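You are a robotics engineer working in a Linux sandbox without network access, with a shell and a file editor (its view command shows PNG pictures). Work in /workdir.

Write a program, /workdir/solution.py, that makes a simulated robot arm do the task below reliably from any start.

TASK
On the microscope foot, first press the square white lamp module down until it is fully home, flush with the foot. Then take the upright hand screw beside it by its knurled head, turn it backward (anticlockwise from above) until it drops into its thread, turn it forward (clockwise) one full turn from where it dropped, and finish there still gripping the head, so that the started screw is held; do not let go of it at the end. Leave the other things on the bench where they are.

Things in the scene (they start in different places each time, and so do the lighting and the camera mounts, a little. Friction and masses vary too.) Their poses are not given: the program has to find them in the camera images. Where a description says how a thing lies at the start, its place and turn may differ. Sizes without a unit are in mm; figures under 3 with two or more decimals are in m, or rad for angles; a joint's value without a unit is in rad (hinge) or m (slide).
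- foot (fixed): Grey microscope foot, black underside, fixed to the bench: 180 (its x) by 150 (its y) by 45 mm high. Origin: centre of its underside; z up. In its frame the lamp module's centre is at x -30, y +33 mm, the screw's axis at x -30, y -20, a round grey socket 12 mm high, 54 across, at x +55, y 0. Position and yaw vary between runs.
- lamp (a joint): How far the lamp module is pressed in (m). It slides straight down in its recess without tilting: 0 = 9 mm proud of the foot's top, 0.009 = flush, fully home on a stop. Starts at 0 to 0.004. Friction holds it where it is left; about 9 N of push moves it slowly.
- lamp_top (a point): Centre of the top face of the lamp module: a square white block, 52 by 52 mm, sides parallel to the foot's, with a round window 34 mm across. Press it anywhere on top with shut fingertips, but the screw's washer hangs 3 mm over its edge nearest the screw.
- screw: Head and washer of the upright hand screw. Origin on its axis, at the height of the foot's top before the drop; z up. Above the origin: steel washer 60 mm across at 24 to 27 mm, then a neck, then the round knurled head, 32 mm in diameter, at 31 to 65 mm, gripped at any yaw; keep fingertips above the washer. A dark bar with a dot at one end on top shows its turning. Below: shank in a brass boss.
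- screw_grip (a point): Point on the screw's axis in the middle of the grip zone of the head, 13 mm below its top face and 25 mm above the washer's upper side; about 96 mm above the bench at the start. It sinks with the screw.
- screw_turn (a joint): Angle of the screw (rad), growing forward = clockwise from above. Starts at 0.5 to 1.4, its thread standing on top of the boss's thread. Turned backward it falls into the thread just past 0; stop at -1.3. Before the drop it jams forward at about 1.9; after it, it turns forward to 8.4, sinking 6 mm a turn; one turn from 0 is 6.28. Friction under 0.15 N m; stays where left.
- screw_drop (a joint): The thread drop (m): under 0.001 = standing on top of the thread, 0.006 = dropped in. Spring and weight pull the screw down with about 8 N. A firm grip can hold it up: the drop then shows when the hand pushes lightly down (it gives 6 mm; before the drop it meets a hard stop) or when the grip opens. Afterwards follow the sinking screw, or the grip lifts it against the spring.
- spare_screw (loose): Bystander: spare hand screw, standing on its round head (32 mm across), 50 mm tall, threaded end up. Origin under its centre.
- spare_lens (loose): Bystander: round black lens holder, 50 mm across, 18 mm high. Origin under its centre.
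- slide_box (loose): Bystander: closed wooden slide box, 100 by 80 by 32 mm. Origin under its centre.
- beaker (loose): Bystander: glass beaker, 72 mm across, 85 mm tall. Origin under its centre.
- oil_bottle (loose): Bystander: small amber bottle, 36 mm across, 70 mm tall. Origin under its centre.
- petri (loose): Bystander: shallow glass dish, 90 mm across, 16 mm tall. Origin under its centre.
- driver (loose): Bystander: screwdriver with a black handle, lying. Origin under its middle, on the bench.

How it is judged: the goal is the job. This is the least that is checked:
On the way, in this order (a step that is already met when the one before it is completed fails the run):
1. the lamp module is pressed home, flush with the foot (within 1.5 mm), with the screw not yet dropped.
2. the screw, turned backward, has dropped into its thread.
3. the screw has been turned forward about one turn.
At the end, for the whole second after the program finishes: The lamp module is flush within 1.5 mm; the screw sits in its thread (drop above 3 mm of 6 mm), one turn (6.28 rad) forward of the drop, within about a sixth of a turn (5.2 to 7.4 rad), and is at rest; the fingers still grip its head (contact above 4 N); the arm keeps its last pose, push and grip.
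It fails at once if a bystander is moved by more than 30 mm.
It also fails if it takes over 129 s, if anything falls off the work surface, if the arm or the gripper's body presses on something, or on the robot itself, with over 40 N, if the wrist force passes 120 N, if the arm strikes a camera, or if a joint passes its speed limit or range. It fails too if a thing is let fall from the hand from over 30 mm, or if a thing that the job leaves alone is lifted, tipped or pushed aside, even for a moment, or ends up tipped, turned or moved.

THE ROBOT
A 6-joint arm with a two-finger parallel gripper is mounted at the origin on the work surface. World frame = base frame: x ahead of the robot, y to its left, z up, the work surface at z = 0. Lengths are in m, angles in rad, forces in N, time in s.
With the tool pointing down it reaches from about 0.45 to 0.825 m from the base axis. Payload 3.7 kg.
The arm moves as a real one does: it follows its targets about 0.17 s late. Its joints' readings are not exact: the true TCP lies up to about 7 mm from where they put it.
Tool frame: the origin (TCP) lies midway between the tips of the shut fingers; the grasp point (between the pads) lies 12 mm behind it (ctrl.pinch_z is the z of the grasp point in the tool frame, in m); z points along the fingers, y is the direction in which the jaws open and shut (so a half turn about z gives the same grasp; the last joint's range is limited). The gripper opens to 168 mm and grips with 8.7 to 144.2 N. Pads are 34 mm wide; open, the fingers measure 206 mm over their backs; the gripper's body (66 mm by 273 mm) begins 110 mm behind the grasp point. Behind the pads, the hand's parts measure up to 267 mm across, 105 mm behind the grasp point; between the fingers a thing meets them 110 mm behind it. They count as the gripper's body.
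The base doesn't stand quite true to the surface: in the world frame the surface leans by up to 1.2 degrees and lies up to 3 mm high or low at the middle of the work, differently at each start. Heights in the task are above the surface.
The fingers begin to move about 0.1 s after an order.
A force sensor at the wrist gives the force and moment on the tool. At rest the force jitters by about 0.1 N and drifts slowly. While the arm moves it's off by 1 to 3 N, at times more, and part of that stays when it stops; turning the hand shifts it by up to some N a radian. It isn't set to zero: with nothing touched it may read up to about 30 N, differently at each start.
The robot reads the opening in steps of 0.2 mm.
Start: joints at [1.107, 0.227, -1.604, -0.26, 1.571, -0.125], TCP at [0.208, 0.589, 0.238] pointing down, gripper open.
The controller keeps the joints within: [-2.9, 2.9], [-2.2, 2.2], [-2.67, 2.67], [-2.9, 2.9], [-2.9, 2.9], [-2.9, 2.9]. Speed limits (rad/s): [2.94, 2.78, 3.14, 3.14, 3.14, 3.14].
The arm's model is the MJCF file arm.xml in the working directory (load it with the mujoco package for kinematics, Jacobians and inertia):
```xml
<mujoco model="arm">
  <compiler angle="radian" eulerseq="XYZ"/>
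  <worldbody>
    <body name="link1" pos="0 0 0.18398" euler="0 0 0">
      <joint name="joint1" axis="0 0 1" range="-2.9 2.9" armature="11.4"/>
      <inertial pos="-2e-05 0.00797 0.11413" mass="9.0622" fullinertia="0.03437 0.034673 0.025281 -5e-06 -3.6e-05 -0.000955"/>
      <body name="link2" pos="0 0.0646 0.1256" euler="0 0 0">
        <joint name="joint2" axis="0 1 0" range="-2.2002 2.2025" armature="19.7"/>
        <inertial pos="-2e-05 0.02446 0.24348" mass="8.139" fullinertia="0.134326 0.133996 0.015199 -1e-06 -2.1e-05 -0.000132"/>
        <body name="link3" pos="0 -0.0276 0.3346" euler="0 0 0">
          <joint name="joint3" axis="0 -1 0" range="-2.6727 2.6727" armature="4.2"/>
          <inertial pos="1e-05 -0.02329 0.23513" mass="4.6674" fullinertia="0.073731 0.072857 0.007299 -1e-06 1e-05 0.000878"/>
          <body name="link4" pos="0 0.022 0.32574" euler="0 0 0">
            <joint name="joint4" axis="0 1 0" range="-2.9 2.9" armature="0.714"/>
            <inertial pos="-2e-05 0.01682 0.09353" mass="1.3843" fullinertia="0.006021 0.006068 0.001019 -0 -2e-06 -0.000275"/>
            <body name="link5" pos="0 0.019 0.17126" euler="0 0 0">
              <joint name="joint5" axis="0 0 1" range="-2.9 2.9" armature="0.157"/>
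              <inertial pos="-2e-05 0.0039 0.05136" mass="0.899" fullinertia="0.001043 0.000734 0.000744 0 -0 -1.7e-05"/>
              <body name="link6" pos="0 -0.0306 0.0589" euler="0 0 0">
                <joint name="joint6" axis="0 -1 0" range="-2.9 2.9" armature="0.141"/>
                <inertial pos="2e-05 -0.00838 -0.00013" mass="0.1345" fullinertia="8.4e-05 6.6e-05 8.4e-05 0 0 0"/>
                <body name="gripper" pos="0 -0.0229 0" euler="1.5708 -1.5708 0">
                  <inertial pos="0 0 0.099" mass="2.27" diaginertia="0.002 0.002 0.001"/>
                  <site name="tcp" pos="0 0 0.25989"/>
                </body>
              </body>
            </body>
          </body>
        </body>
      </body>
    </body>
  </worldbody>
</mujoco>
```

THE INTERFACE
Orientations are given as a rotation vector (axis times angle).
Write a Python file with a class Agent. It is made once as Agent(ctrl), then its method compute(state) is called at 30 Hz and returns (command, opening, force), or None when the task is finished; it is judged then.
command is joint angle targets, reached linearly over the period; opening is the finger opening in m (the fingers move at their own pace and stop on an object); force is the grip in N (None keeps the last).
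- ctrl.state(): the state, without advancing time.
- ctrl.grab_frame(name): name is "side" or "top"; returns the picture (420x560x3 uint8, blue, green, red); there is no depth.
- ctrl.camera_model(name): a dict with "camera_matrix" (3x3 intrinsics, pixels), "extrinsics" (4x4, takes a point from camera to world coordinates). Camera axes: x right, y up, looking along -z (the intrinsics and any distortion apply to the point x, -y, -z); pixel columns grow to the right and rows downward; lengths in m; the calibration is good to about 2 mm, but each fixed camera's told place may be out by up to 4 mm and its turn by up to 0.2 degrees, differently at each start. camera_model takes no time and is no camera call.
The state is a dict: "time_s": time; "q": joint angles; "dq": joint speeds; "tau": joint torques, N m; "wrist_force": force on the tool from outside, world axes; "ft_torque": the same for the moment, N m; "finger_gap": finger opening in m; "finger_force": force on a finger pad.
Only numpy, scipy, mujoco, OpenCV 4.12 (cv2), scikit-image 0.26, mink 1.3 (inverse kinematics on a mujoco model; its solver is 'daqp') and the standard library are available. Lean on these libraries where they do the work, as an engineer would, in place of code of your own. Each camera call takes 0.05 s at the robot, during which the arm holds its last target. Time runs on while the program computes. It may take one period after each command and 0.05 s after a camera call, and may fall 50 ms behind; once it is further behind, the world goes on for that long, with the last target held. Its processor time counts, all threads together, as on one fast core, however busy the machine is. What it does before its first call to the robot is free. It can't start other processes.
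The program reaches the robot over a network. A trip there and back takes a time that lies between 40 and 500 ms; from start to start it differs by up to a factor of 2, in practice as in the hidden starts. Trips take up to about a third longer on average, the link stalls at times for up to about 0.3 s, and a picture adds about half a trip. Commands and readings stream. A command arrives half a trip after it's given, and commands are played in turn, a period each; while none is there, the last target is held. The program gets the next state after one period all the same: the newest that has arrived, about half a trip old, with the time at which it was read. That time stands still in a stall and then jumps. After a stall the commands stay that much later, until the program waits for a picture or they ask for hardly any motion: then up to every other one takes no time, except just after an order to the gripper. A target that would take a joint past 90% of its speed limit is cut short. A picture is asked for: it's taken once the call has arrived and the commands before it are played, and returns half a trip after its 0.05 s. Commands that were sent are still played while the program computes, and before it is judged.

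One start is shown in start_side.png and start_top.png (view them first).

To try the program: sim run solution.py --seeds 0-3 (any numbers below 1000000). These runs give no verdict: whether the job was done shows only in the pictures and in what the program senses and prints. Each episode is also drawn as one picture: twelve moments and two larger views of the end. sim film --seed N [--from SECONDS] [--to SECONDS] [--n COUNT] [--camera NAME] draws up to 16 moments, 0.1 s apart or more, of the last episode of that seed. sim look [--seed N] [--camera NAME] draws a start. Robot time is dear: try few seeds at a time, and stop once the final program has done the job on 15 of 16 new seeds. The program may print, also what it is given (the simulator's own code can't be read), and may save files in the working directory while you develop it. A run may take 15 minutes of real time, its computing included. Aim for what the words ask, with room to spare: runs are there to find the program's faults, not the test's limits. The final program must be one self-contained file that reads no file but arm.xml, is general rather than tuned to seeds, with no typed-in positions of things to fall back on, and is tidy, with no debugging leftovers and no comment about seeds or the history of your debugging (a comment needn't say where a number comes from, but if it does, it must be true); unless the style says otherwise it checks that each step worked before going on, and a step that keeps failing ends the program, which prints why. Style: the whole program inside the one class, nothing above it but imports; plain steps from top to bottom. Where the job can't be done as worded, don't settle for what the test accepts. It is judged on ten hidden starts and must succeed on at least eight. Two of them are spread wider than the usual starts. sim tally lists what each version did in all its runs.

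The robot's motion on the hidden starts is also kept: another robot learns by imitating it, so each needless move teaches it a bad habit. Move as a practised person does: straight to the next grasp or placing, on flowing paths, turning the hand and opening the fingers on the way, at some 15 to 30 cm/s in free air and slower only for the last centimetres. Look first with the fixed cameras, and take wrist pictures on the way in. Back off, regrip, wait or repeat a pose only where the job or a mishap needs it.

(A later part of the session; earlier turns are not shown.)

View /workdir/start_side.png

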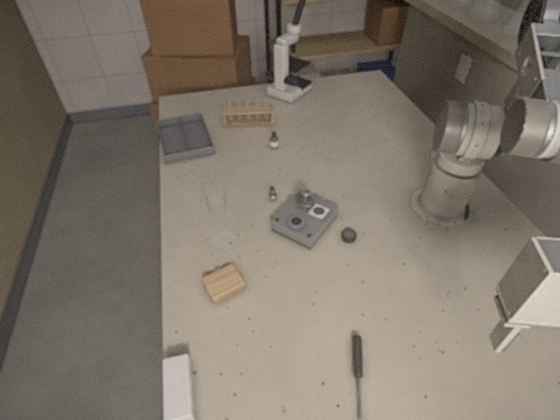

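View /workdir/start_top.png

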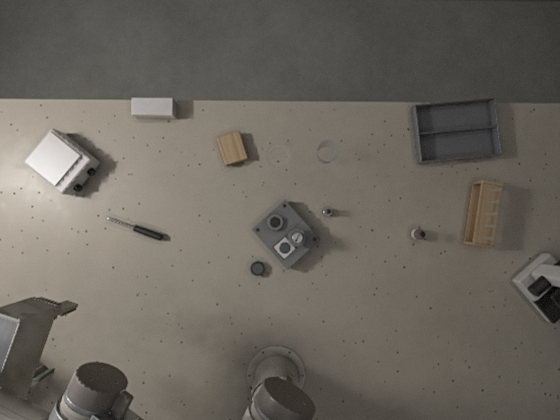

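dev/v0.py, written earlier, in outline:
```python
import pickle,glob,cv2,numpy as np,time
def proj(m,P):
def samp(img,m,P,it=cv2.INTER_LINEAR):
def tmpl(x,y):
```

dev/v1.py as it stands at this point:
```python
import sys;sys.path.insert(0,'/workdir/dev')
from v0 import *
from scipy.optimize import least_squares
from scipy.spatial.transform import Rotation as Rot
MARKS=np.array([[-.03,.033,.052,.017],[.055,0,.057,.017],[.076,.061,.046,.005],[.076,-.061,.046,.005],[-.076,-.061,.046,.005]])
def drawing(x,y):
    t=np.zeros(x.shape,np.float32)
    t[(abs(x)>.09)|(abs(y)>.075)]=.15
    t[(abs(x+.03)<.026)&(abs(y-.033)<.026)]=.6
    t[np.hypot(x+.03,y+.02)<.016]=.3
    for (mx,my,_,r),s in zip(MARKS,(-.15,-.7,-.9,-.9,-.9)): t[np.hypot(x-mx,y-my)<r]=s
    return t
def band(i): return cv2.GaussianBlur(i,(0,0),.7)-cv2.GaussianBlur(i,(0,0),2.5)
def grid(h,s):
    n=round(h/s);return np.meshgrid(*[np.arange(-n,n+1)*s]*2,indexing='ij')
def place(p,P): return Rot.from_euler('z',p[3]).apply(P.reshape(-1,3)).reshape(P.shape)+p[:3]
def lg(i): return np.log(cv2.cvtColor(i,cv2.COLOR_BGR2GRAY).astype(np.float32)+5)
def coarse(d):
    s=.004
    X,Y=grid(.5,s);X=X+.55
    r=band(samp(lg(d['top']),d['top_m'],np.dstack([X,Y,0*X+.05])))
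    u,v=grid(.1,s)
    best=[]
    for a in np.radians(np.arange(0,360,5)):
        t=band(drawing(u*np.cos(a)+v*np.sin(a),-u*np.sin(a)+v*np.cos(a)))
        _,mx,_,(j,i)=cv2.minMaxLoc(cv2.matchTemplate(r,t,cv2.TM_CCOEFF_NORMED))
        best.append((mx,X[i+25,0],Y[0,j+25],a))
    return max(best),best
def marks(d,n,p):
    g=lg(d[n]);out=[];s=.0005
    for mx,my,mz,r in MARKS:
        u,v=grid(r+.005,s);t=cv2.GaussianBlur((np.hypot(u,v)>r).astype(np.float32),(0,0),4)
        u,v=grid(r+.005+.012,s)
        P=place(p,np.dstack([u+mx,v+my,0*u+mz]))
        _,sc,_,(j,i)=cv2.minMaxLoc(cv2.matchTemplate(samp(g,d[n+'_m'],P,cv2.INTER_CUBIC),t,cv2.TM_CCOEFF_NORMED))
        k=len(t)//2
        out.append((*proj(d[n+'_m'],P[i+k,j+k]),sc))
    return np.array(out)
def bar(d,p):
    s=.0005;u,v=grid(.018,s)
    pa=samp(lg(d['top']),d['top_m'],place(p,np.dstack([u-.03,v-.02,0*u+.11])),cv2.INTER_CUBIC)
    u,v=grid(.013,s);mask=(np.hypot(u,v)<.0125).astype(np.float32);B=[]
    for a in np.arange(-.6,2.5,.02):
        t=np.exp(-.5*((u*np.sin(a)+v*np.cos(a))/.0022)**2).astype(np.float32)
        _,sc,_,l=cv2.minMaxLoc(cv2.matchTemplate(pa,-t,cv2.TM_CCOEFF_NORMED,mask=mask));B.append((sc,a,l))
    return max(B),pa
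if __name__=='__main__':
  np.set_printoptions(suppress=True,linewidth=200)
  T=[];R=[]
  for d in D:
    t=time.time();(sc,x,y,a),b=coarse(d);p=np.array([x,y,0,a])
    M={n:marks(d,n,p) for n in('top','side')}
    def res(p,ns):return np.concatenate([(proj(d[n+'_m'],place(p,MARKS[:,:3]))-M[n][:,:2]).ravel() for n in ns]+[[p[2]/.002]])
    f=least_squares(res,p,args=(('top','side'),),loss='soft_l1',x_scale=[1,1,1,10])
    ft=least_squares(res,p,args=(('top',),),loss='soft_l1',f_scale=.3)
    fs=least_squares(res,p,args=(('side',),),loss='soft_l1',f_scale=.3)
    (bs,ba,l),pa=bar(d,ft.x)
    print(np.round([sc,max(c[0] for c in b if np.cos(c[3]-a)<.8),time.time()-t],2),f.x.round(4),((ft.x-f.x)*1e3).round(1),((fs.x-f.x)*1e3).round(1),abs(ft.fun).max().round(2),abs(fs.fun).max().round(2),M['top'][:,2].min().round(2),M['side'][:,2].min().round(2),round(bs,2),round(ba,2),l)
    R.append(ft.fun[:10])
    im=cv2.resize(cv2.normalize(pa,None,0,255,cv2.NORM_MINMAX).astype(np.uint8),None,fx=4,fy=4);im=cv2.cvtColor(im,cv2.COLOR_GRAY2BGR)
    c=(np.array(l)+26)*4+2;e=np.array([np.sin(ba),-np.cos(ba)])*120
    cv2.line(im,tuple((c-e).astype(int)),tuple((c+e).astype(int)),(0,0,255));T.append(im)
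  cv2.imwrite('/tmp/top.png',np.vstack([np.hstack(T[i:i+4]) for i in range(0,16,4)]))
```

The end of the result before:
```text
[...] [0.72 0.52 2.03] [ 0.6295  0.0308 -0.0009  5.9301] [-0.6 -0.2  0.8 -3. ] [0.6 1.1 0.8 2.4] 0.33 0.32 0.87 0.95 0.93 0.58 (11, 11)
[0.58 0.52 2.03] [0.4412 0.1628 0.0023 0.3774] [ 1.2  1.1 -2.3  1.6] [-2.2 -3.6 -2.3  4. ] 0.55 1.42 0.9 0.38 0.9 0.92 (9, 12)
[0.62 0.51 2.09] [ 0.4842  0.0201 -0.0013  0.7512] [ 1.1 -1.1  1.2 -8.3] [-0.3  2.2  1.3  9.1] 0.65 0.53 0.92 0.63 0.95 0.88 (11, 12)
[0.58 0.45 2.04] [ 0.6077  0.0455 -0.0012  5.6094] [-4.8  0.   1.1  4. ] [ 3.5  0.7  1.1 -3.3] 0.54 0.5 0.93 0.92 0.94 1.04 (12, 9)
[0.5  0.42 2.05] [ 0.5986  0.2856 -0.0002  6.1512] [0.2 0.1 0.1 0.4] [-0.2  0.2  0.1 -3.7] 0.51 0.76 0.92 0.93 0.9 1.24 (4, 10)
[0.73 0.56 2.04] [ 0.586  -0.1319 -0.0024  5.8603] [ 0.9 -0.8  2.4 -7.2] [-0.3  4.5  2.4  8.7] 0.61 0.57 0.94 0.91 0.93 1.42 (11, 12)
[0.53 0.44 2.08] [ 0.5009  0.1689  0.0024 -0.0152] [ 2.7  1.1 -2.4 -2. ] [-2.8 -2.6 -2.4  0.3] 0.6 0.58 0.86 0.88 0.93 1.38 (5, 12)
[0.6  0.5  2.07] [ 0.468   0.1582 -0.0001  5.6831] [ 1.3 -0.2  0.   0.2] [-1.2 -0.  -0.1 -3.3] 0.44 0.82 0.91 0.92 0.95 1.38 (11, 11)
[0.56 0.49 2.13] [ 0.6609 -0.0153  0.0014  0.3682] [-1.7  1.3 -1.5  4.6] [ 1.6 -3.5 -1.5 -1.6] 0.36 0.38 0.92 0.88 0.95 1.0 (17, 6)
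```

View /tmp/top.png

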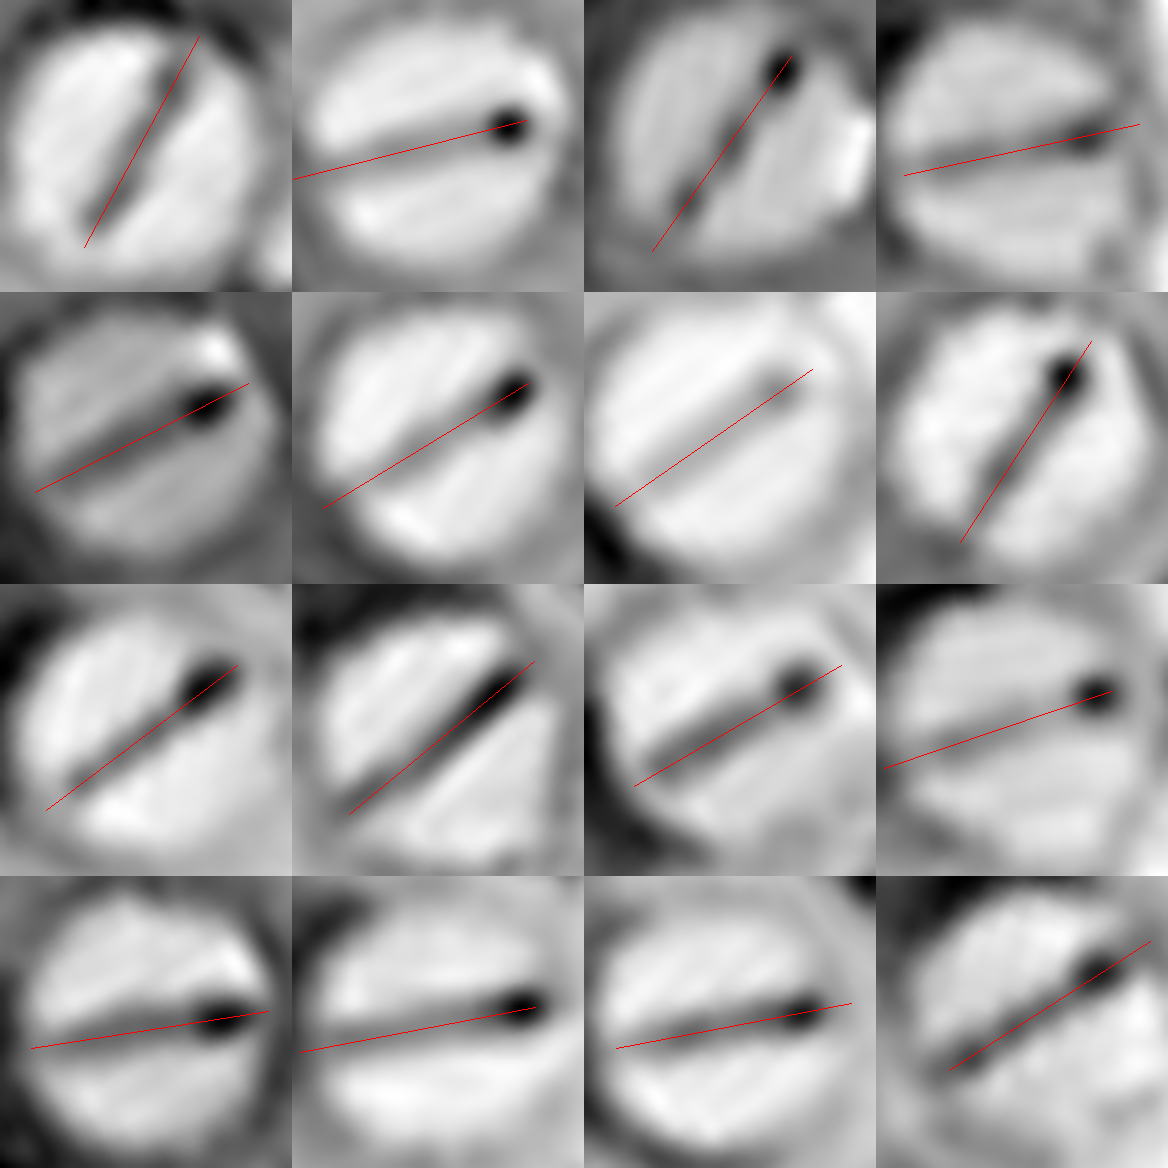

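```bash
cd /workdir; cat > dev/v2.py <<'E'
from v1 import *
np.set_printoptions(suppress=True,linewidth=200)
cv2.setNumThreads(1)
s=.004
X,Y=grid(.5,s);X=X+.55
u,v=grid(.1,s/2)
A=np.radians(np.arange(0,360,5))
TT=[band(cv2.resize(drawing(u*np.cos(a)+v*np.sin(a),-u*np.sin(a)+v*np.cos(a)),(51,51),interpolation=cv2.INTER_AREA)) for a in A]
RES=[]
for d in D:
    t0=time.process_time()
    S={}
    for n in('top','side'):
        r=band(samp(lg(d[n]),d[n+'_m'],np.dstack([X,Y,0*X+.05])))
        S[n]=np.array([cv2.matchTemplate(r,t,cv2.TM_CCOEFF_NORMED) for t in TT])
    t1=time.process_time()
    o=[]
    for V in (S['top'],S['side'],(S['top']+np.array([cv2.dilate(x,np.ones((5,5))) for x in S['side']]))/2):
        k,i,j=np.unravel_index(V.argmax(),V.shape);W=V.copy();W[np.cos(A-A[k])>.9,max(i-5,0):i+6,max(j-5,0):j+6]=0
        o+=[V.max(),W.max()]
    p=np.array([X[i+25,0],Y[0,j+25],0,A[k]])
    M={n:marks(d,n,p) for n in('top','side')}
    t2=time.process_time()
    def res(p,ns):return np.concatenate([(proj(d[n+'_m'],place(p,MARKS[:,:3]))-M[n][:,:2]).ravel() for n in ns]+[[p[2]/.002]])
    ft=least_squares(res,p,args=(('top',),),loss='soft_l1',f_scale=.3)
    t3=time.process_time()
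    bar(d,ft.x);t4=time.process_time()
    r=-ft.fun[:10].reshape(5,2)*.0033; w=np.c_[-r[:,1],-r[:,0]];a=p[3]
    RES.append(w@np.array([[np.cos(a),-np.sin(a)],[np.sin(a),np.cos(a)]]))
    print(np.round(o,2),np.diff([t0,t1,t2,t3,t4]).round(2))
print(np.mean(RES,0)*1e3,np.std(RES,0)*1e3)
import mujoco
m=mujoco.MjModel.from_xml_path('arm.xml');dd=mujoco.MjData(m)
for q6 in(-.125,0,.5):
  dd.qpos[:]=[1.107, 0.227, -1.604, -0.26, 1.571, q6];mujoco.mj_kinematics(m,dd);print(dd.site_xpos,dd.site_xmat.round(3))
E
python dev/v2.py
```

```text
[0.61 0.38 0.55 0.43 0.58 0.4 ] [1.13 1.97 0.01 1.9 ]
[0.64 0.51 0.64 0.54 0.63 0.52] [0.28 1.25 0.01 1.89]
[0.63 0.54 0.61 0.56 0.6  0.53] [0.14 0.38 0.   1.87]
[0.59 0.46 0.6  0.56 0.59 0.51] [0.14 0.06 0.   1.9 ]
[0.69 0.52 0.68 0.51 0.68 0.51] [0.15 0.06 0.01 1.89]
[0.65 0.51 0.64 0.5  0.63 0.5 ] [0.14 0.06 0.   1.88]
[0.54 0.41 0.62 0.47 0.58 0.44] [0.15 0.79 0.01 1.89]
[0.72 0.52 0.64 0.49 0.68 0.51] [0.14 0.65 0.01 1.89]
[0.59 0.54 0.6  0.5  0.6  0.49] [0.14 0.06 0.01 1.86]
[0.63 0.53 0.69 0.55 0.66 0.5 ] [0.16 0.41 0.01 1.87]
[0.59 0.45 0.69 0.5  0.64 0.48] [0.14 0.54 0.   1.89]
[0.5  0.42 0.64 0.55 0.55 0.48] [0.15 0.06 0.01 1.88]
[0.72 0.57 0.7  0.6  0.71 0.58] [0.15 0.53 0.   1.88]
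[0.53 0.44 0.64 0.51 0.59 0.47] [0.14 0.63 0.01 1.86]
[0.61 0.51 0.64 0.5  0.62 0.5 ] [0.14 0.05 0.   1.86]
[0.56 0.51 0.69 0.58 0.63 0.54] [0.14 0.06 0.01 1.88]
[[ 0.07835167 -0.62217505]
 [ 0.36984135  0.03920472]
 [-0.81317107 -1.01028478]
 [-0.80423736  0.80343243]
 [ 1.19742034  0.99026121]] [[0.33469425 0.30435131]
 [0.25910999 0.1824841 ]
 [0.33066784 0.22234193]
 [0.2782866  0.26315223]
 [0.47191621 0.35093908]]
[[0.20761486 0.58958163 0.23835376]] [[ 0.332  0.943 -0.     0.943 -0.332 -0.    -0.    -0.    -1.   ]]
[[0.20761491 0.58958174 0.23835376]] [[ 0.447  0.894 -0.     0.894 -0.447 -0.    -0.    -0.    -1.   ]]
[[0.20761522 0.5895821  0.23835376]] [[ 0.821  0.57  -0.     0.57  -0.821 -0.    -0.    -0.    -1.   ]]
```

```bash
cd /workdir; cat > solution.py <<'E'
import cv2
import mink
import mujoco
import numpy as np
from scipy.interpolate import BPoly
from scipy.optimize import least_squares


class Agent:
    DT = 1 / 30
    FOOT_TOP = 0.045
    LAMP = np.array([-0.030, 0.033])
    SCREW = np.array([-0.030, -0.020])
    HEAD_TOP = 0.110
    MARKS = np.array([[-0.030, 0.033, 0.052, 0.017],
                      [0.055, 0.000, 0.057, 0.017],
                      [0.075, 0.060, 0.046, 0.005],
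                      [0.075, -0.060, 0.046, 0.005],
                      [-0.075, -0.060, 0.046, 0.005]])

    class Failed(Exception):
        pass

    def __init__(self, ctrl):
        cv2.setNumThreads(1)
        self.ctrl = ctrl
        self.model = mujoco.MjModel.from_xml_path("arm.xml")
        self.data = mujoco.MjData(self.model)
        self.arm = mink.Configuration(self.model)
        self.tcp_task = mink.FrameTask("tcp", "site", position_cost=1.0, orientation_cost=1.0)
        self.yaws = np.radians(np.arange(0, 360, 5))
        self.templates = [self.foot_template(yaw) for yaw in self.yaws]
        self.steps = self.job()

    def compute(self, state):
        self.state = state
        try:
            return next(self.steps, None)
        except self.Failed as reason:
            print("Stopped:", reason)
            return None

    #VISION
    @staticmethod
    def frame(x, y, z, yaw):
        """Homogeneous transform of a level frame."""
        c, s = np.cos(yaw), np.sin(yaw)
        return np.array([[c, -s, 0, x], [s, c, 0, y], [0, 0, 1, z], [0, 0, 0, 1]])

    @staticmethod
    def grid(half, step):
        """The x (along columns) and y (along rows) of a square patch."""
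        n = round(half / step)
        return np.meshgrid(*[np.arange(-n, n + 1) * step] * 2)

    @staticmethod
    def band_pass(image):
        """Keep the detail of the size of the foot's marks; drop shading and noise."""
        return cv2.GaussianBlur(image, (0, 0), 0.7) - cv2.GaussianBlur(image, (0, 0), 2.5)

    @staticmethod
    def match(image, template):
        """Best correlation, and its place in pixels from the middle of the image."""
        scores = cv2.matchTemplate(image, template.astype(np.float32), cv2.TM_CCOEFF_NORMED)
        _, score, _, where = cv2.minMaxLoc(scores)
        return score, np.array(where) - len(scores) // 2

    def foot_template(self, yaw):
        """A drawing of the foot's top in log brightness, 4 mm to the pixel."""
        u, v = self.grid(0.1, 0.002)
        x, y = u * np.cos(yaw) + v * np.sin(yaw), v * np.cos(yaw) - u * np.sin(yaw)
        drawing = np.zeros(x.shape, np.float32)
        drawing[(abs(x) > 0.090) | (abs(y) > 0.075)] = 0.15
        drawing[(abs(x - self.LAMP[0]) < 0.026) & (abs(y - self.LAMP[1]) < 0.026)] = 0.6
        drawing[np.hypot(x - self.SCREW[0], y - self.SCREW[1]) < 0.016] = 0.3
        for (mx, my, _, radius), shade in zip(self.MARKS, (-0.15, -0.7, -0.9, -0.9, -0.9)):
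            drawing[np.hypot(x - mx, y - my) < radius] = shade
        return self.band_pass(cv2.resize(drawing, (51, 51), interpolation=cv2.INTER_AREA))

    def take_view(self, name):
        """A picture in log brightness, with its 3x4 projection matrix."""
        grey = cv2.cvtColor(self.ctrl.grab_frame(name), cv2.COLOR_BGR2GRAY)
        camera = self.ctrl.camera_model(name)
        projection = camera["camera_matrix"] @ np.diag([1, -1, -1]) @ np.linalg.inv(camera["extrinsics"])[:3]
        return np.log(grey.astype(np.float32) + 5), projection

    def rectify(self, view, frame, half, step):
        """A square patch of a level frame's xy plane, as seen from straight above."""
        image, projection = view
        n = round(half / step)
        to_plane = np.array([[step, 0, -n * step], [0, step, -n * step], [0, 0, 0], [0, 0, 1]])
        return cv2.warpPerspective(image, projection @ frame @ to_plane, (2 * n + 1, 2 * n + 1),
                                   flags=cv2.INTER_CUBIC | cv2.WARP_INVERSE_MAP, borderMode=cv2.BORDER_REPLICATE)

    def project(self, view, pose, points):
        """Pixels of points given in the foot's frame."""
        pixels = np.c_[points, np.ones(len(points))] @ (view[1] @ self.frame(*pose)).T
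        return pixels[:, :2] / pixels[:, 2:]

    def find_marks(self, view, pose):
        """Pixels and match scores of the round marks, sought near where the pose puts them."""
        step, points, scores = 0.0005, [], []
        for x, y, z, radius in self.MARKS:
            disc = np.hypot(*self.grid(radius + 0.005, step)) > radius
            patch = self.rectify(view, self.frame(*pose) @ self.frame(x, y, z, 0), radius + 0.017, step)
            score, shift = self.match(patch, cv2.GaussianBlur(disc.astype(np.float32), (0, 0), 4))
            points.append([x + shift[0] * step, y + shift[1] * step, z])
            scores.append(score)
        return self.project(view, pose, np.array(points)), np.array(scores)

    def fit_foot(self, views, pose):
        """Refine the foot's x, y, z and yaw on its marks; also tell whether the fit is good."""
        found = [self.find_marks(view, pose) for view in views]

        def misfit(p):
            errors = [self.project(view, p, self.MARKS[:, :3]) - pixels for view, (pixels, _) in zip(views, found)]
            return np.r_[np.ravel(errors), p[2] / 0.002]

        fit = least_squares(misfit, pose, loss="soft_l1", x_scale=[1, 1, 1, 10])
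        errors = np.linalg.norm(fit.fun[:-1].reshape(len(views), -1, 2), axis=2)
        seen = np.array([scores for _, scores in found]) > 0.7
        return fit.x, ((errors < 2.5) & seen).sum(axis=1).min() >= 4

    def find_foot(self, top, side):
        """Search the arm's reach for the foot and return its pose, or None."""
        step, middle = 0.004, np.array([0.55, 0.0])
        bench = self.band_pass(self.rectify(top, self.frame(*middle, 0.05, 0), 0.6, step))
        matches = [self.match(bench, template) for template in self.templates]
        for i in np.argsort([-score for score, _ in matches])[:10]:
            pose, good = self.fit_foot([top, side], np.r_[middle + matches[i][1] * step, 0, self.yaws[i]])
            if good:
                return pose
        return None

    def read_bar(self, top, foot):
        """The screw's angle from the dark bar on its head (along the foot's x at 0), or None."""
        step = 0.001
        foot, _ = self.fit_foot([top], foot)
        head = self.rectify(top, self.frame(*foot) @ self.frame(*self.SCREW, self.HEAD_TOP, 0), 0.014, step)
        x, y = self.grid(0.010, step)
        angles = np.arange(0.2, 1.8, 0.02)
        bars = [-np.exp(-0.5 * ((x * np.sin(a) + y * np.cos(a)) / 0.0022) ** 2) for a in angles]
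        scores = [self.match(head, bar)[0] for bar in bars]
        self.barscore = max(scores)
        return angles[np.argmax(scores)] if max(scores) > 0.5 else None

    #MOTION
    def tcp(self, q):
        self.data.qpos[:] = q
        mujoco.mj_kinematics(self.model, self.data)
        return self.data.site_xpos[0].copy(), self.data.site_xmat[0].reshape(3, 3).copy()

    def send(self, pose):
        self.pose = np.array(pose, float)
        self.tcp_task.set_target(mink.SE3.from_matrix(self.frame(*pose) @ np.diag([1, -1, -1, 1])))
        for _ in range(2):
            self.arm.integrate_inplace(mink.solve_ik(self.arm, [self.tcp_task], self.DT, "daqp", damping=1e-9), self.DT)
        return self.arm.q.copy(), self.opening, self.grip

    def glide(self, *through, speed=0.28, turn_rate=1.8):
        points = np.array([self.pose, self.pose, *through, through[-1]])
        polar = np.c_[np.hypot(points[:, 0], points[:, 1]), np.arctan2(points[:, 1], points[:, 0]), points[:, 2:]]
        curve = BPoly(polar[:, None, :], [0, 1])
        def at(u):
            r, a, z, yaw = curve(u).T
            return np.array([r * np.cos(a), r * np.sin(a), z, yaw]).T
        d = np.diff(at(np.linspace(0, 1, 101)), axis=0) * 100
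        T = max(np.linalg.norm(d[:, :3], axis=1).max() / speed, abs(d[:, 3]).max() / turn_rate, 0.3)
        for u in np.linspace(0, 1, int(T / self.DT) + 2)[1:]:
            yield self.send(at(u))
E
cat > dev/vt.py <<'E'
import sys,time;sys.path[:0]=['/workdir','/workdir/dev']
from v0 import D
import numpy as np
from solution import Agent
class C:
    def __init__(s,d):s.d=d
    def grab_frame(s,n):return s.d[n]
    def camera_model(s,n):return s.d[n+'_m']
Agent.job=lambda s:None
for d in D:
    a=Agent(C(d));t=time.process_time();top,side=a.take_view('top'),a.take_view('side');f=a.find_foot(top,side);b=a.read_bar(top,f);print(f.round(4),round(b,2),round(a.barscore,2),round(time.process_time()-t,2))
E
python dev/vt.py
cp solution.py dev/base0.py
cat dev/base0.py - > dev/e1.py <<'E'

    def hold(self, t):
        for _ in range(int(t*30)): yield self.send(self.pose)
    def job(self):
        import pickle
        self.log=[];self.tag='start'
        try:
            for c in self.exp():
                self.log.append(dict(self.state,tag=self.tag,pose=self.pose.copy(),cmd=c[0],op=c[1],p=self.tcp(self.state['q'])[0],R=self.tcp(self.state['q'])[1]))
                yield c
        finally:
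            pickle.dump(self.log,open('/workdir/dev/e1.pkl','wb'))
    def exp(self):
        q=self.state['q'];self.arm.update(q);p,R=self.tcp(q)
        self.pose=np.r_[p,np.arctan2(R[1,0],R[0,0])];self.opening=0.;self.grip=30.
        top,side=self.take_view('top'),self.take_view('side');f=self.find_foot(top,side);b=self.read_bar(top,f);print(f,b)
        F=self.frame(*f);yaw0=self.pose[3]
        yaw=f[3]+np.pi/2;yaw+=np.pi*np.round((yaw0-1-yaw)/np.pi)
        L=(F@[-.03,.042,.054,1])[:3]
        yield from self.hold(.5)
        self.tag='go'
        yield from self.glide(np.r_[L+[0,0,.17],yaw],np.r_[L+[0,0,.12],yaw],np.r_[L+[0,0,.012],yaw])
        self.tag='settle';yield from self.hold(1)
        f0=self.state['wrist_force'].copy();self.tag='press'
        while self.state['wrist_force'][2]-f0[2]<25 and self.pose[2]>L[2]-.022:
            yield self.send(self.pose-[0,0,.005/30,0])
        self.tag='pressed';yield from self.hold(1)
        z=self.tcp(self.state['q'])[0][2];print('z',z,L)
        S=(F@[-.03,-.02,0,1])[:3];S[2]=z+.038
        self.tag='hop'
        yield from self.glide(self.pose+[0,0,.09,0]);self.opening=.07
        yield from self.glide(np.r_[S+[0,0,.05],yaw])
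        self.tag='spin';y6=self.arm.q[5]
        yield from self.hold(.7)
        for g in(-2.6,0,2.6,y6):
            yield from self.glide(self.pose+[0,0,0,self.arm.q[5]-g]);yield from self.hold(.8)
        self.tag='down'
        yield from self.glide(np.r_[S,yaw],speed=.08);yield from self.hold(.8)
        self.tag='close';self.opening=0;self.grip=8.7
        yield from self.hold(2.5)
        f0=self.state['wrist_force'].copy()
        self.tag='firm';self.grip=25.
        yield from self.hold(1.2)
        for d in np.eye(4)[:3]:
            for k in(1,-2,1):
                self.tag='wig';yield from self.glide(self.pose+d*k*.001);yield from self.hold(.6)
E
sim run dev/e1.py --seeds 0
```

```text
[0.4893 0.2678 0.0046 0.7749] 0.5 0.97 0.38
[ 5.2820e-01 -1.1300e-01  6.0000e-04  5.9061e+00] 1.32 0.91 0.35
[ 0.586  -0.1245 -0.0008  0.3113] 0.64 0.92 0.36
[5.3900e-01 1.9410e-01 1.6000e-03 6.1509e+00] 1.38 0.93 0.35
[ 5.7790e-01 -1.1950e-01 -4.4000e-03  5.7147e+00] 1.1 0.91 0.35
[ 5.5630e-01 -7.6700e-02 -6.0000e-04  5.3754e+00] 0.96 0.87 0.34
[5.9220e-01 2.1220e-01 9.0000e-04 5.6727e+00] 0.94 0.94 0.34
[ 6.2970e-01  3.0600e-02 -8.0000e-04  5.9305e+00] 0.64 0.91 0.34
[0.4415 0.1629 0.0025 0.3781] 0.9 0.9 0.33
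[ 0.4845  0.0201 -0.0012  0.7531] 0.88 0.94 0.33
[ 6.0780e-01  4.5400e-02 -1.0000e-03  5.6091e+00] 1.06 0.94 0.33
[ 0.5989  0.2854 -0.      6.1527] 1.22 0.9 0.33
[ 5.8610e-01 -1.3210e-01 -2.3000e-03  5.8607e+00] 1.4 0.92 0.34
[ 0.5011  0.1688  0.0026 -0.0146] 1.38 0.94 0.34
[0.468  0.158  0.     5.6835] 1.38 0.95 0.34
[ 0.6612 -0.0153  0.0015  0.3679] 1.0 0.95 0.34
seed 0: stopped at 14.42 s: the force at the wrist passed 120 N (14.42 s, 0.22 s of it while the program computed)
  peaks (forces smoothed over 0.04 s; joint_speed as a share of its limit): {'wrist_N': 120.04, 'joint_speed': 0.16}
  printed:
    [ 5.28210024e-01 -1.12975644e-01  5.98809248e-04  5.90607989e+00] 1.3199999999999994
seed 0 drawn, picture: /workdir/pics/film_17_0.png
1 run
```

View /workdir/pics/film_17_0.png

```bash
cd /workdir; ls -la dev; python -c "import matplotlib; print(matplotlib.__version__)"
```

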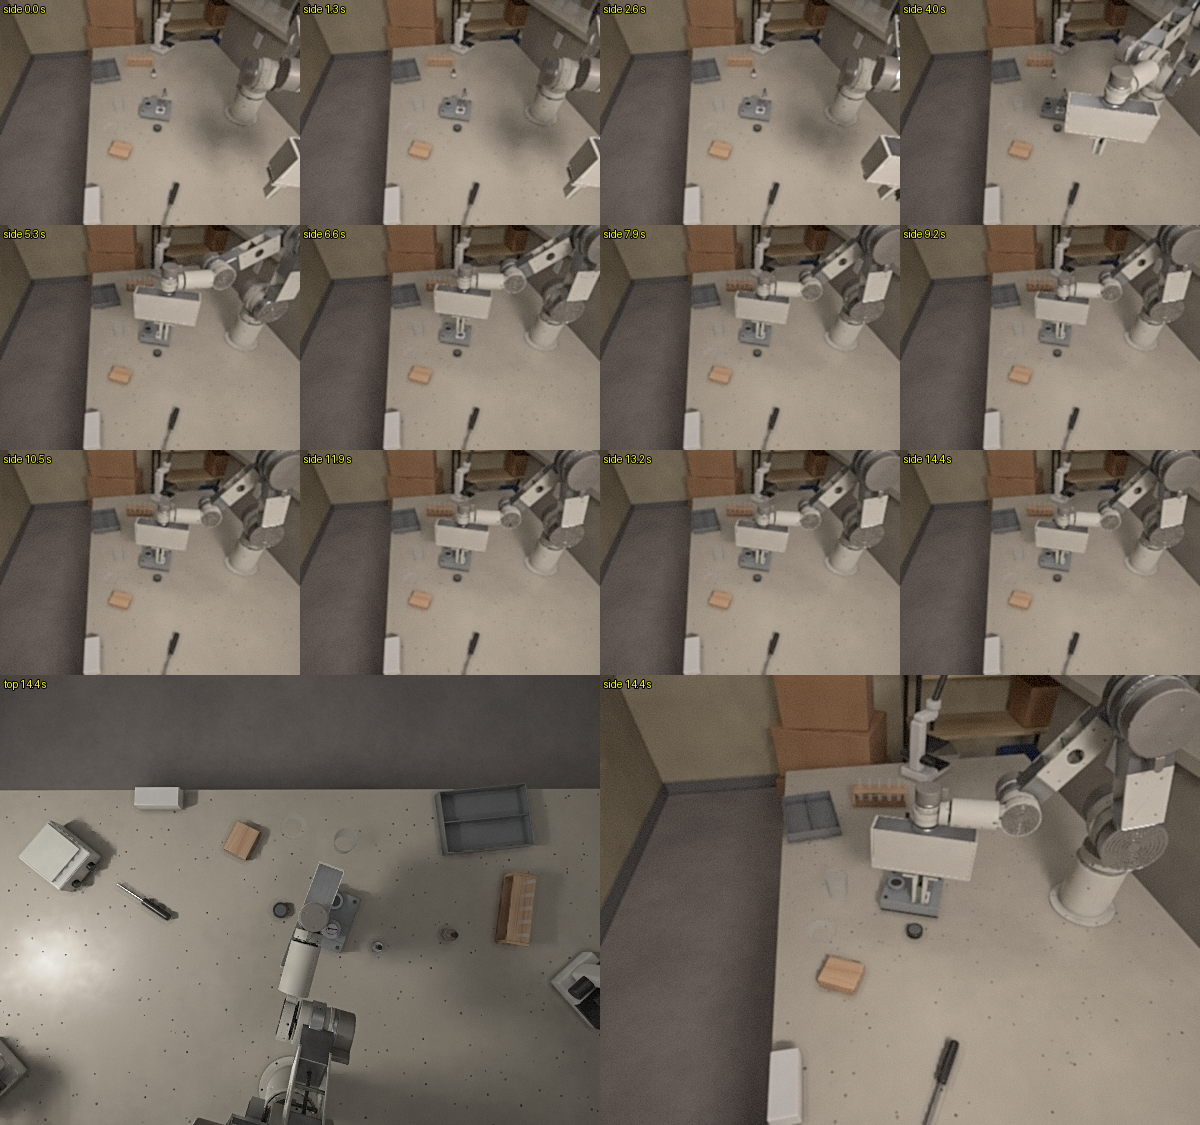

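```text
total 320
drwxr-xr-x 2 agent agent   4096 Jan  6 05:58 .
drwxr-xr-x 5 agent agent   4096 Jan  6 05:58 ..
-rw-r--r-- 1 agent agent   8083 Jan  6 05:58 base0.py
-rw-r--r-- 1 agent agent    414 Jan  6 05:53 cap.py
-rw-r--r-- 1 agent agent 278283 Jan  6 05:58 e1.pkl
-rw-r--r-- 1 agent agent  10367 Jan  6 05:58 e1.py
-rw-r--r-- 1 agent agent   1847 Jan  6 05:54 v0.py
-rw-r--r-- 1 agent agent   3530 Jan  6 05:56 v1.py
-rw-r--r-- 1 agent agent   1668 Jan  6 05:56 v2.py
-rw-r--r-- 1 agent agent    488 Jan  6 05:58 vt.py
Traceback (most recent call last):
  File "<string>", line 1, in <module>
    import matplotlib; print(matplotlib.__version__)
    ^^^^^^^^^^^^^^^^^
ModuleNotFoundError: No module named 'matplotlib'
```

```bash
cd /workdir; cat > dev/show.py <<'E'
import pickle,sys,numpy as np
np.set_printoptions(suppress=True,linewidth=220,precision=2,floatmode='fixed')
L=pickle.load(open(sys.argv[1],'rb'));a,b,k=float(sys.argv[2]),float(sys.argv[3]),int(sys.argv[4])
z=next((l for l in L if l['time_s']>=a))
for i,l in enumerate(L):
    if a<=l['time_s']<=b and i%k==0:
        print(f"{l['time_s']:.2f} {l['tag'][:7]:7s}",l['pose'][:3]*1e3,(l['p']-l['pose'][:3])*1e3,f"q6 {l['q'][5]:.2f} F",l['wrist_force']-z['wrist_force'],'M',(l['ft_torque']-z['ft_torque'])*10,f"g {l['finger_gap']*1e3:.1f} {l['finger_force']:.1f}")
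E
python dev/show.py dev/e1.pkl 0 12 8;python dev/show.py dev/e1.pkl 12 15 1
```

```text
0.00 start   [207.63 589.34 238.35] [0.00 0.00 0.00] q6 -0.13 F [0.00 0.00 0.00] M [0.00 0.00 0.00] g 168.1 0.0
1.52 start   [207.63 589.34 238.35] [0.00 0.01 0.03] q6 -0.13 F [-0.09 -0.10 -0.01] M [-0.02  0.07  0.03] g 168.1 0.0
1.78 go      [208.53 588.89 238.33] [-0.89  0.48  0.18] q6 -0.13 F [-0.44  0.05 -0.29] M [0.10 0.04 0.04] g 159.6 0.0
2.04 go      [227.99 578.71 237.90] [-20.24  10.86   0.90] q6 -0.13 F [ 0.16  0.09 -0.36] M [ 0.04 -0.12 -0.08] g 120.2 0.0
2.28 go      [266.36 555.92 236.79] [-58.64  33.52   1.78] q6 -0.13 F [-0.48  0.45 -0.28] M [ 0.22  0.49 -0.13] g 82.4 0.0
2.57 go      [315.21 520.93 234.90] [-93.64  61.17   3.08] q6 -0.15 F [-0.71  0.38  0.29] M [ 0.56  0.81 -0.07] g 38.2 0.0
2.82 go      [366.97 474.71 232.13] [-112.92   88.98    5.09] q6 -0.21 F [-0.35  0.85 -0.08] M [ 0.43  0.59 -0.06] g 2.5 0.0
3.11 go      [415.62 419.42 228.39] [-110.54  109.47    7.04] q6 -0.31 F [ 0.78  1.84 -0.23] M [0.44 0.36 0.01] g 0.4 0.0
3.38 go      [457.10 358.20 223.62] [-100.48  126.79    9.29] q6 -0.42 F [-0.80 -0.26 -0.61] M [0.63 0.08 0.07] g 0.4 0.0
3.65 go      [489.31 294.67 217.76] [-81.61 134.96  11.57] q6 -0.54 F [-0.85  0.40 -0.78] M [0.37 0.05 0.01] g 0.4 0.0
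3.90 go      [511.92 232.30 210.77] [-63.73 140.83  14.32] q6 -0.66 F [ 0.43 -0.41 -1.44] M [0.12 0.00 0.05] g 0.4 0.0
4.18 go      [525.86 173.93 202.67] [-41.30 131.91  16.49] q6 -0.78 F [ 0.57 -1.56 -0.03] M [ 0.13 -0.02 -0.00] g 0.4 0.0
4.44 go      [532.79 121.57 193.49] [-24.57 123.34  19.16] q6 -0.90 F [ 0.23 -0.37 -0.17] M [-0.25 -0.02 -0.01] g 0.4 0.0
4.68 go      [534.64  76.35 183.27] [-11.91 114.45  22.32] q6 -1.00 F [-0.48 -2.07  0.68] M [-0.21  0.09  0.09] g 0.4 0.0
4.97 go      [533.26  38.66 172.13] [-1.18 92.93 23.75] q6 -1.10 F [ 0.23 -0.81 -0.23] M [-0.11  0.18  0.07] g 0.4 0.0
5.21 go      [530.19   8.33 160.22] [ 4.52 81.84 26.98] q6 -1.18 F [ 0.28 -1.18 -0.71] M [-0.18  0.24  0.10] g 0.4 0.0
5.50 go      [526.57 -15.20 147.71] [ 7.48 62.30 27.88] q6 -1.26 F [-0.91 -0.66 -0.08] M [0.02 0.39 0.08] g 0.4 0.0
5.77 go      [523.16 -32.72 134.86] [ 8.01 48.14 28.58] q6 -1.32 F [ 0.41 -0.55  0.01] M [-0.08  0.33  0.10] g 0.4 0.0
6.04 go      [520.35 -45.14 121.94] [ 7.09 34.77 28.48] q6 -1.36 F [ 0.44 -0.27  0.38] M [0.03 0.39 0.17] g 0.4 0.0
6.32 go      [518.31 -53.40 109.32] [ 5.53 23.78 27.87] q6 -1.40 F [-0.87 -0.50  0.62] M [0.12 0.53 0.06] g 0.4 0.0
6.58 go      [516.99 -58.46  97.39] [ 3.99 15.86 27.28] q6 -1.43 F [-0.68 -0.13 -0.10] M [ 0.19  0.38 -0.01] g 0.4 0.0
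6.84 go      [516.25 -61.20  86.63] [ 2.51  9.48 25.33] q6 -1.44 F [ 0.12 -0.13  0.11] M [0.21 0.38 0.03] g 0.4 0.0
7.11 go      [515.91 -62.42  77.57] [ 1.36  5.00 22.29] q6 -1.46 F [-0.44  0.61  0.27] M [0.33 0.37 0.06] g 0.4 0.0
7.36 go      [515.80 -62.82  70.84] [ 0.64  2.33 18.64] q6 -1.46 F [ 0.07 -0.05  0.10] M [0.21 0.48 0.10] g 0.4 0.0
7.64 go      [515.78 -62.88  67.10] [ 0.18  0.72 12.28] q6 -1.46 F [-0.01  0.16 -0.29] M [0.26 0.24 0.06] g 0.4 0.0
7.92 settle  [515.78 -62.88  66.60] [0.01 0.16 5.35] q6 -1.47 F [-0.09  1.07  0.23] M [0.34 0.28 0.11] g 0.4 0.0
8.12 settle  [515.78 -62.88  66.60] [-0.02  0.05  1.71] q6 -1.47 F [-0.27  0.31  0.05] M [0.26 0.21 0.11] g 0.4 0.0
8.43 settle  [515.78 -62.88  66.60] [ 0.06 -0.00  0.15] q6 -1.47 F [-0.42 -0.21  0.32] M [0.22 0.53 0.07] g 0.4 0.0
8.72 settle  [515.78 -62.88  66.60] [ 0.08 -0.02  0.15] q6 -1.47 F [-0.12 -0.08  0.41] M [0.28 0.30 0.11] g 0.4 0.0
8.98 press   [515.78 -62.88  65.60] [0.01 0.00 1.01] q6 -1.47 F [-0.32 -0.04  0.34] M [0.22 0.43 0.09] g 0.4 0.0
9.24 press   [515.78 -62.88  64.27] [0.01 0.00 2.34] q6 -1.47 F [-0.29  0.02  0.19] M [0.27 0.34 0.09] g 0.4 0.0
9.45 press   [515.78 -62.88  62.93] [ 0.02 -0.00  3.11] q6 -1.47 F [-0.23  0.09  0.09] M [0.20 0.47 0.08] g 0.4 0.0
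9.77 press   [515.78 -62.88  61.60] [-0.03  0.01  2.85] q6 -1.47 F [-0.45 -0.12  0.14] M [0.09 0.44 0.18] g 0.4 0.0
10.05 press   [515.78 -62.88  60.27] [-0.00  0.00  2.86] q6 -1.47 F [-0.35 -0.02 -0.03] M [0.22 0.43 0.16] g 0.4 0.0
10.31 press   [515.78 -62.88  58.93] [-0.00  0.00  2.90] q6 -1.47 F [-0.00 -0.36 -0.08] M [0.27 0.35 0.06] g 0.4 0.0
10.57 press   [515.78 -62.88  57.60] [0.00 0.00 2.95] q6 -1.47 F [-0.21 -0.10  0.06] M [0.23 0.35 0.06] g 0.4 0.0
10.84 press   [515.78 -62.88  56.27] [0.00 0.00 2.91] q6 -1.47 F [-0.10  0.07  0.15] M [0.29 0.36 0.06] g 0.4 0.0
11.12 press   [515.78 -62.88  54.93] [0.00 0.00 2.87] q6 -1.47 F [-0.49 -0.17 -0.23] M [0.25 0.41 0.15] g 0.4 0.0
11.37 press   [515.78 -62.88  53.60] [0.00 0.00 2.95] q6 -1.47 F [-0.69  0.00 -0.13] M [0.30 0.57 0.08] g 0.4 0.0
11.64 press   [515.78 -62.88  52.27] [0.00 0.00 2.91] q6 -1.47 F [-0.48 -0.03  0.39] M [0.32 0.54 0.05] g 0.4 0.0
11.88 press   [515.78 -62.88  50.93] [0.00 0.00 3.03] q6 -1.47 F [-0.11 -0.10 -0.25] M [ 0.24  0.30 -0.00] g 0.4 0.0
12.00 press   [515.78 -62.88  50.27] [0.00 0.00 3.12] q6 -1.47 F [0.00 0.00 0.00] M [0.00 0.00 0.00] g 0.4 0.0
12.08 press   [515.78 -62.88  50.10] [-0.00  0.00  2.87] q6 -1.47 F [-0.09  0.03  0.12] M [ 0.09 -0.03 -0.07] g 0.4 0.0
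12.10 press   [515.78 -62.88  49.93] [0.00 0.00 2.95] q6 -1.47 F [-0.19 -0.06 -0.17] M [0.06 0.19 0.11] g 0.4 0.0
12.13 press   [515.78 -62.88  49.77] [-0.00  0.00  2.95] q6 -1.47 F [-0.20  0.04 -0.14] M [0.15 0.10 0.03] g 0.4 0.0
12.16 press   [515.78 -62.88  49.60] [0.00 0.00 2.99] q6 -1.47 F [-0.13  0.34 -0.04] M [ 0.01  0.09 -0.09] g 0.4 0.0
12.18 press   [515.78 -62.88  49.43] [-0.00  0.00  3.04] q6 -1.47 F [-0.11  0.19  0.07] M [0.13 0.05 0.13] g 0.4 0.0
12.22 press   [515.78 -62.88  49.27] [-0.00  0.01  3.04] q6 -1.47 F [-0.36  0.22  0.08] M [0.13 0.11 0.07] g 0.4 0.0
12.27 press   [515.78 -62.88  49.10] [-0.00  0.01  2.97] q6 -1.47 F [-0.56  0.02  0.05] M [ 0.07  0.18 -0.08] g 0.4 0.0
12.30 press   [515.78 -62.88  48.93] [0.00 0.00 2.98] q6 -1.47 F [-0.53  0.44 -0.09] M [ 0.13  0.15 -0.01] g 0.4 0.0
12.33 press   [515.78 -62.88  48.77] [0.01 0.00 2.99] q6 -1.47 F [-0.15  0.53  0.48] M [0.14 0.06 0.02] g 0.4 0.0
12.37 press   [515.78 -62.88  48.60] [0.01 0.00 3.00] q6 -1.47 F [-0.26  0.41  0.21] M [0.14 0.26 0.02] g 0.4 0.0
12.42 press   [515.78 -62.88  48.43] [0.01 0.00 2.92] q6 -1.47 F [-0.79  0.44 -0.04] M [0.12 0.21 0.03] g 0.4 0.0
12.45 press   [515.78 -62.88  48.27] [0.01 0.00 2.92] q6 -1.47 F [-0.67  0.25  0.38] M [ 0.20  0.18 -0.03] g 0.4 0.0
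12.48 press   [515.78 -62.88  48.10] [0.00 0.00 2.91] q6 -1.47 F [-0.28  0.41  0.43] M [0.03 0.14 0.00] g 0.4 0.0
12.52 press   [515.78 -62.88  47.93] [0.00 0.00 2.91] q6 -1.47 F [-0.04  0.44 -0.09] M [ 0.10 -0.00 -0.05] g 0.4 0.0
12.53 press   [515.78 -62.88  47.77] [0.01 0.00 3.04] q6 -1.47 F [-0.27  0.44  0.10] M [ 0.11  0.11 -0.07] g 0.4 0.0
12.54 press   [515.78 -62.88  47.60] [ 0.01 -0.00  3.13] q6 -1.47 F [-0.67  0.41  1.83] M [0.64 1.44 0.17] g 0.4 1.0
12.57 press   [515.78 -62.88  47.43] [ 0.08 -0.01  3.20] q6 -1.47 F [-4.57  1.64  6.69] M [ 4.39 13.40  0.28] g 0.4 3.0
12.64 press   [515.78 -62.88  47.27] [ 0.06 -0.01  3.07] q6 -1.47 F [-4.40  1.56  6.47] M [ 4.26 12.37  0.25] g 0.4 3.0
12.68 press   [515.78 -62.88  47.10] [ 0.07 -0.01  3.06] q6 -1.47 F [-4.37  1.46  6.09] M [ 4.44 12.39  0.32] g 0.4 3.0
12.72 press   [515.78 -62.88  46.93] [ 0.07 -0.01  3.07] q6 -1.47 F [-4.46  1.64  5.97] M [ 4.61 12.37  0.38] g 0.4 3.0
12.74 press   [515.78 -62.88  46.77] [ 0.07 -0.00  3.11] q6 -1.47 F [-4.32  1.55  6.47] M [ 4.74 12.31  0.23] g 0.4 3.0
12.76 press   [515.78 -62.88  46.60] [ 0.06 -0.00  3.19] q6 -1.47 F [-4.39  1.67  6.49] M [ 4.89 12.31  0.29] g 0.4 3.0
12.79 press   [515.78 -62.88  46.43] [ 0.06 -0.00  3.19] q6 -1.47 F [-4.23  2.07  6.19] M [ 4.98 12.29  0.25] g 0.4 3.0
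12.84 press   [515.78 -62.88  46.27] [ 0.06 -0.00  3.11] q6 -1.47 F [-4.25  1.81  6.45] M [ 5.11 12.10  0.27] g 0.4 3.0
12.88 press   [515.78 -62.88  46.10] [ 0.06 -0.00  3.10] q6 -1.47 F [-4.36  1.98  6.38] M [ 5.24 12.14  0.22] g 0.4 3.0
12.91 press   [515.78 -62.88  45.93] [0.06 0.00 3.10] q6 -1.47 F [-4.23  1.65  6.19] M [ 5.52 12.27  0.17] g 0.4 3.0
12.94 press   [515.78 -62.88  45.77] [0.06 0.00 3.10] q6 -1.47 F [-4.21  1.72  6.30] M [ 5.47 12.02  0.17] g 0.4 3.0
12.98 press   [515.78 -62.88  45.60] [0.06 0.00 3.06] q6 -1.47 F [-4.22  1.71  6.51] M [ 5.70 12.03  0.18] g 0.4 3.0
13.02 press   [515.78 -62.88  45.43] [0.06 0.00 3.05] q6 -1.47 F [-3.85  1.72  6.28] M [ 5.93 12.13  0.23] g 0.4 3.0
13.03 press   [515.78 -62.88  45.27] [0.05 0.01 3.18] q6 -1.47 F [-4.07  1.50  6.25] M [ 6.03 11.97  0.28] g 0.4 3.0
13.06 press   [515.78 -62.88  45.10] [0.05 0.01 3.18] q6 -1.47 F [-4.06  1.92  6.29] M [ 6.16 11.97  0.27] g 0.4 3.0
13.09 press   [515.78 -62.88  44.93] [0.05 0.01 3.17] q6 -1.47 F [-4.11  2.24  6.32] M [ 6.29 12.07  0.22] g 0.4 3.0
13.15 press   [515.78 -62.88  44.77] [0.05 0.01 3.04] q6 -1.47 F [-3.88  2.01  6.31] M [ 6.60 12.04  0.14] g 0.4 3.0
13.18 press   [515.78 -62.88  44.60] [0.05 0.01 3.09] q6 -1.47 F [-4.18  2.24  6.38] M [ 6.64 11.96  0.15] g 0.4 3.0
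13.20 press   [515.78 -62.88  44.43] [0.05 0.01 3.13] q6 -1.47 F [-4.11  2.28  6.57] M [ 6.85 12.00  0.16] g 0.4 3.0
13.23 press   [515.78 -62.88  44.27] [0.05 0.01 3.13] q6 -1.47 F [-4.10  2.29  6.21] M [ 6.89 11.90  0.18] g 0.4 3.0
13.28 press   [515.78 -62.88  44.10] [0.05 0.02 3.04] q6 -1.47 F [-4.41  1.97  6.16] M [ 7.12 11.97  0.16] g 0.4 3.0
13.32 press   [515.78 -62.88  43.93] [0.04 0.02 3.04] q6 -1.47 F [-4.12  1.90  6.26] M [ 7.25 11.92  0.25] g 0.4 3.0
13.35 press   [515.78 -62.88  43.77] [0.04 0.02 3.04] q6 -1.47 F [-4.28  2.25  6.52] M [ 7.47 11.91  0.19] g 0.4 3.0
13.38 press   [515.78 -62.88  43.60] [0.04 0.02 3.04] q6 -1.47 F [-4.32  2.45  6.08] M [ 7.61 11.92  0.28] g 0.4 3.0
13.41 press   [515.78 -62.88  43.43] [0.04 0.02 3.08] q6 -1.47 F [-4.52  2.39  6.26] M [ 7.73 12.05  0.15] g 0.4 3.0
13.44 press   [515.78 -62.88  43.27] [0.04 0.02 3.08] q6 -1.47 F [-4.82  2.91  6.34] M [ 7.83 11.96  0.16] g 0.4 3.0
13.47 press   [515.78 -62.88  43.10] [0.04 0.02 3.12] q6 -1.47 F [-4.76  2.92  6.29] M [ 8.01 12.06  0.12] g 0.4 3.0
13.48 press   [515.78 -62.88  42.93] [0.04 0.02 3.20] q6 -1.47 F [-4.83  2.98  6.26] M [ 8.04 11.98  0.14] g 0.4 3.0
13.52 press   [515.78 -62.88  42.77] [0.03 0.02 3.20] q6 -1.47 F [-4.66  3.18  6.51] M [ 8.25 11.95  0.26] g 0.4 3.0
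13.56 press   [515.78 -62.88  42.60] [0.04 0.03 3.16] q6 -1.47 F [-4.68  2.61  6.34] M [ 7.87 12.13  0.22] g 0.4 3.0
13.59 press   [515.78 -62.88  42.43] [0.04 0.03 3.16] q6 -1.47 F [-4.44  2.68  6.16] M [ 8.03 11.95  0.21] g 0.4 3.0
13.64 press   [515.78 -62.88  42.27] [0.03 0.03 3.07] q6 -1.47 F [-4.45  2.42  5.94] M [ 8.13 11.91  0.19] g 0.4 3.0
13.68 press   [515.78 -62.88  42.10] [0.03 0.03 3.07] q6 -1.47 F [-4.35  2.78  6.29] M [ 8.38 11.81  0.17] g 0.4 3.0
13.72 press   [515.78 -62.88  41.93] [0.03 0.04 3.03] q6 -1.47 F [-4.55  2.64  6.13] M [ 7.88 11.92  0.25] g 0.4 3.0
13.75 press   [515.78 -62.88  41.77] [0.03 0.04 3.03] q6 -1.47 F [-4.48  2.67  6.28] M [ 8.06 11.97  0.15] g 0.4 3.0
13.78 press   [515.78 -62.88  41.60] [0.03 0.04 3.02] q6 -1.47 F [-4.24  2.85  6.37] M [ 8.22 11.98  0.05] g 0.4 3.0
13.82 press   [515.78 -62.88  41.43] [0.03 0.04 3.02] q6 -1.47 F [-4.15  2.56  6.19] M [ 8.47 11.90  0.18] g 0.4 3.0
13.84 press   [515.78 -62.88  41.27] [0.03 0.04 3.06] q6 -1.47 F [-4.34  2.65  6.23] M [ 8.56 11.91  0.16] g 0.4 3.0
13.88 press   [515.78 -62.88  41.10] [0.03 0.05 3.06] q6 -1.47 F [-4.55  2.87  6.41] M [ 8.21 12.08  0.22] g 0.4 3.0
13.90 press   [515.78 -62.88  40.93] [0.03 0.05 3.10] q6 -1.47 F [-4.62  2.76  6.52] M [ 8.30 12.05  0.14] g 0.4 3.1
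13.92 press   [515.78 -62.88  40.77] [0.03 0.05 3.19] q6 -1.47 F [-5.34  2.84  7.74] M [ 8.93 13.81  0.15] g 0.4 3.9
13.95 press   [515.78 -62.88  40.60] [0.10 0.03 3.26] q6 -1.47 F [-9.52  3.51 13.69] M [11.35 25.65  1.00] g 0.4 6.7
14.01 pressed [515.78 -62.88  40.60] [0.18 0.01 3.15] q6 -1.47 F [-20.60   6.31  29.57] M [21.07 58.93  1.35] g 0.4 14.6
14.04 pressed [515.78 -62.88  40.60] [0.21 0.00 3.11] q6 -1.47 F [-24.55   7.41  34.79] M [24.19 70.76  1.60] g 0.4 17.3
14.07 pressed [515.78 -62.88  40.60] [ 0.24 -0.00  3.09] q6 -1.47 F [-27.79   8.02  39.21] M [26.81 80.76  1.71] g 0.4 19.5
14.11 pressed [515.78 -62.88  40.60] [ 0.26 -0.01  3.06] q6 -1.47 F [-31.53   8.91  44.17] M [29.54 91.27  1.87] g 0.6 21.9
14.14 pressed [515.78 -62.88  40.60] [ 0.29 -0.02  3.03] q6 -1.47 F [-35.52   9.82  49.37] M [ 32.70 103.29   1.94] g 0.6 24.8
14.18 pressed [515.78 -62.88  40.60] [ 0.32 -0.03  2.99] q6 -1.47 F [-40.31  10.98  56.00] M [ 36.28 116.81   2.14] g 0.6 28.0
14.22 pressed [515.78 -62.88  40.60] [ 0.37 -0.04  2.95] q6 -1.47 F [-46.88  12.15  65.02] M [ 41.15 135.99   2.65] g 0.6 32.5
```

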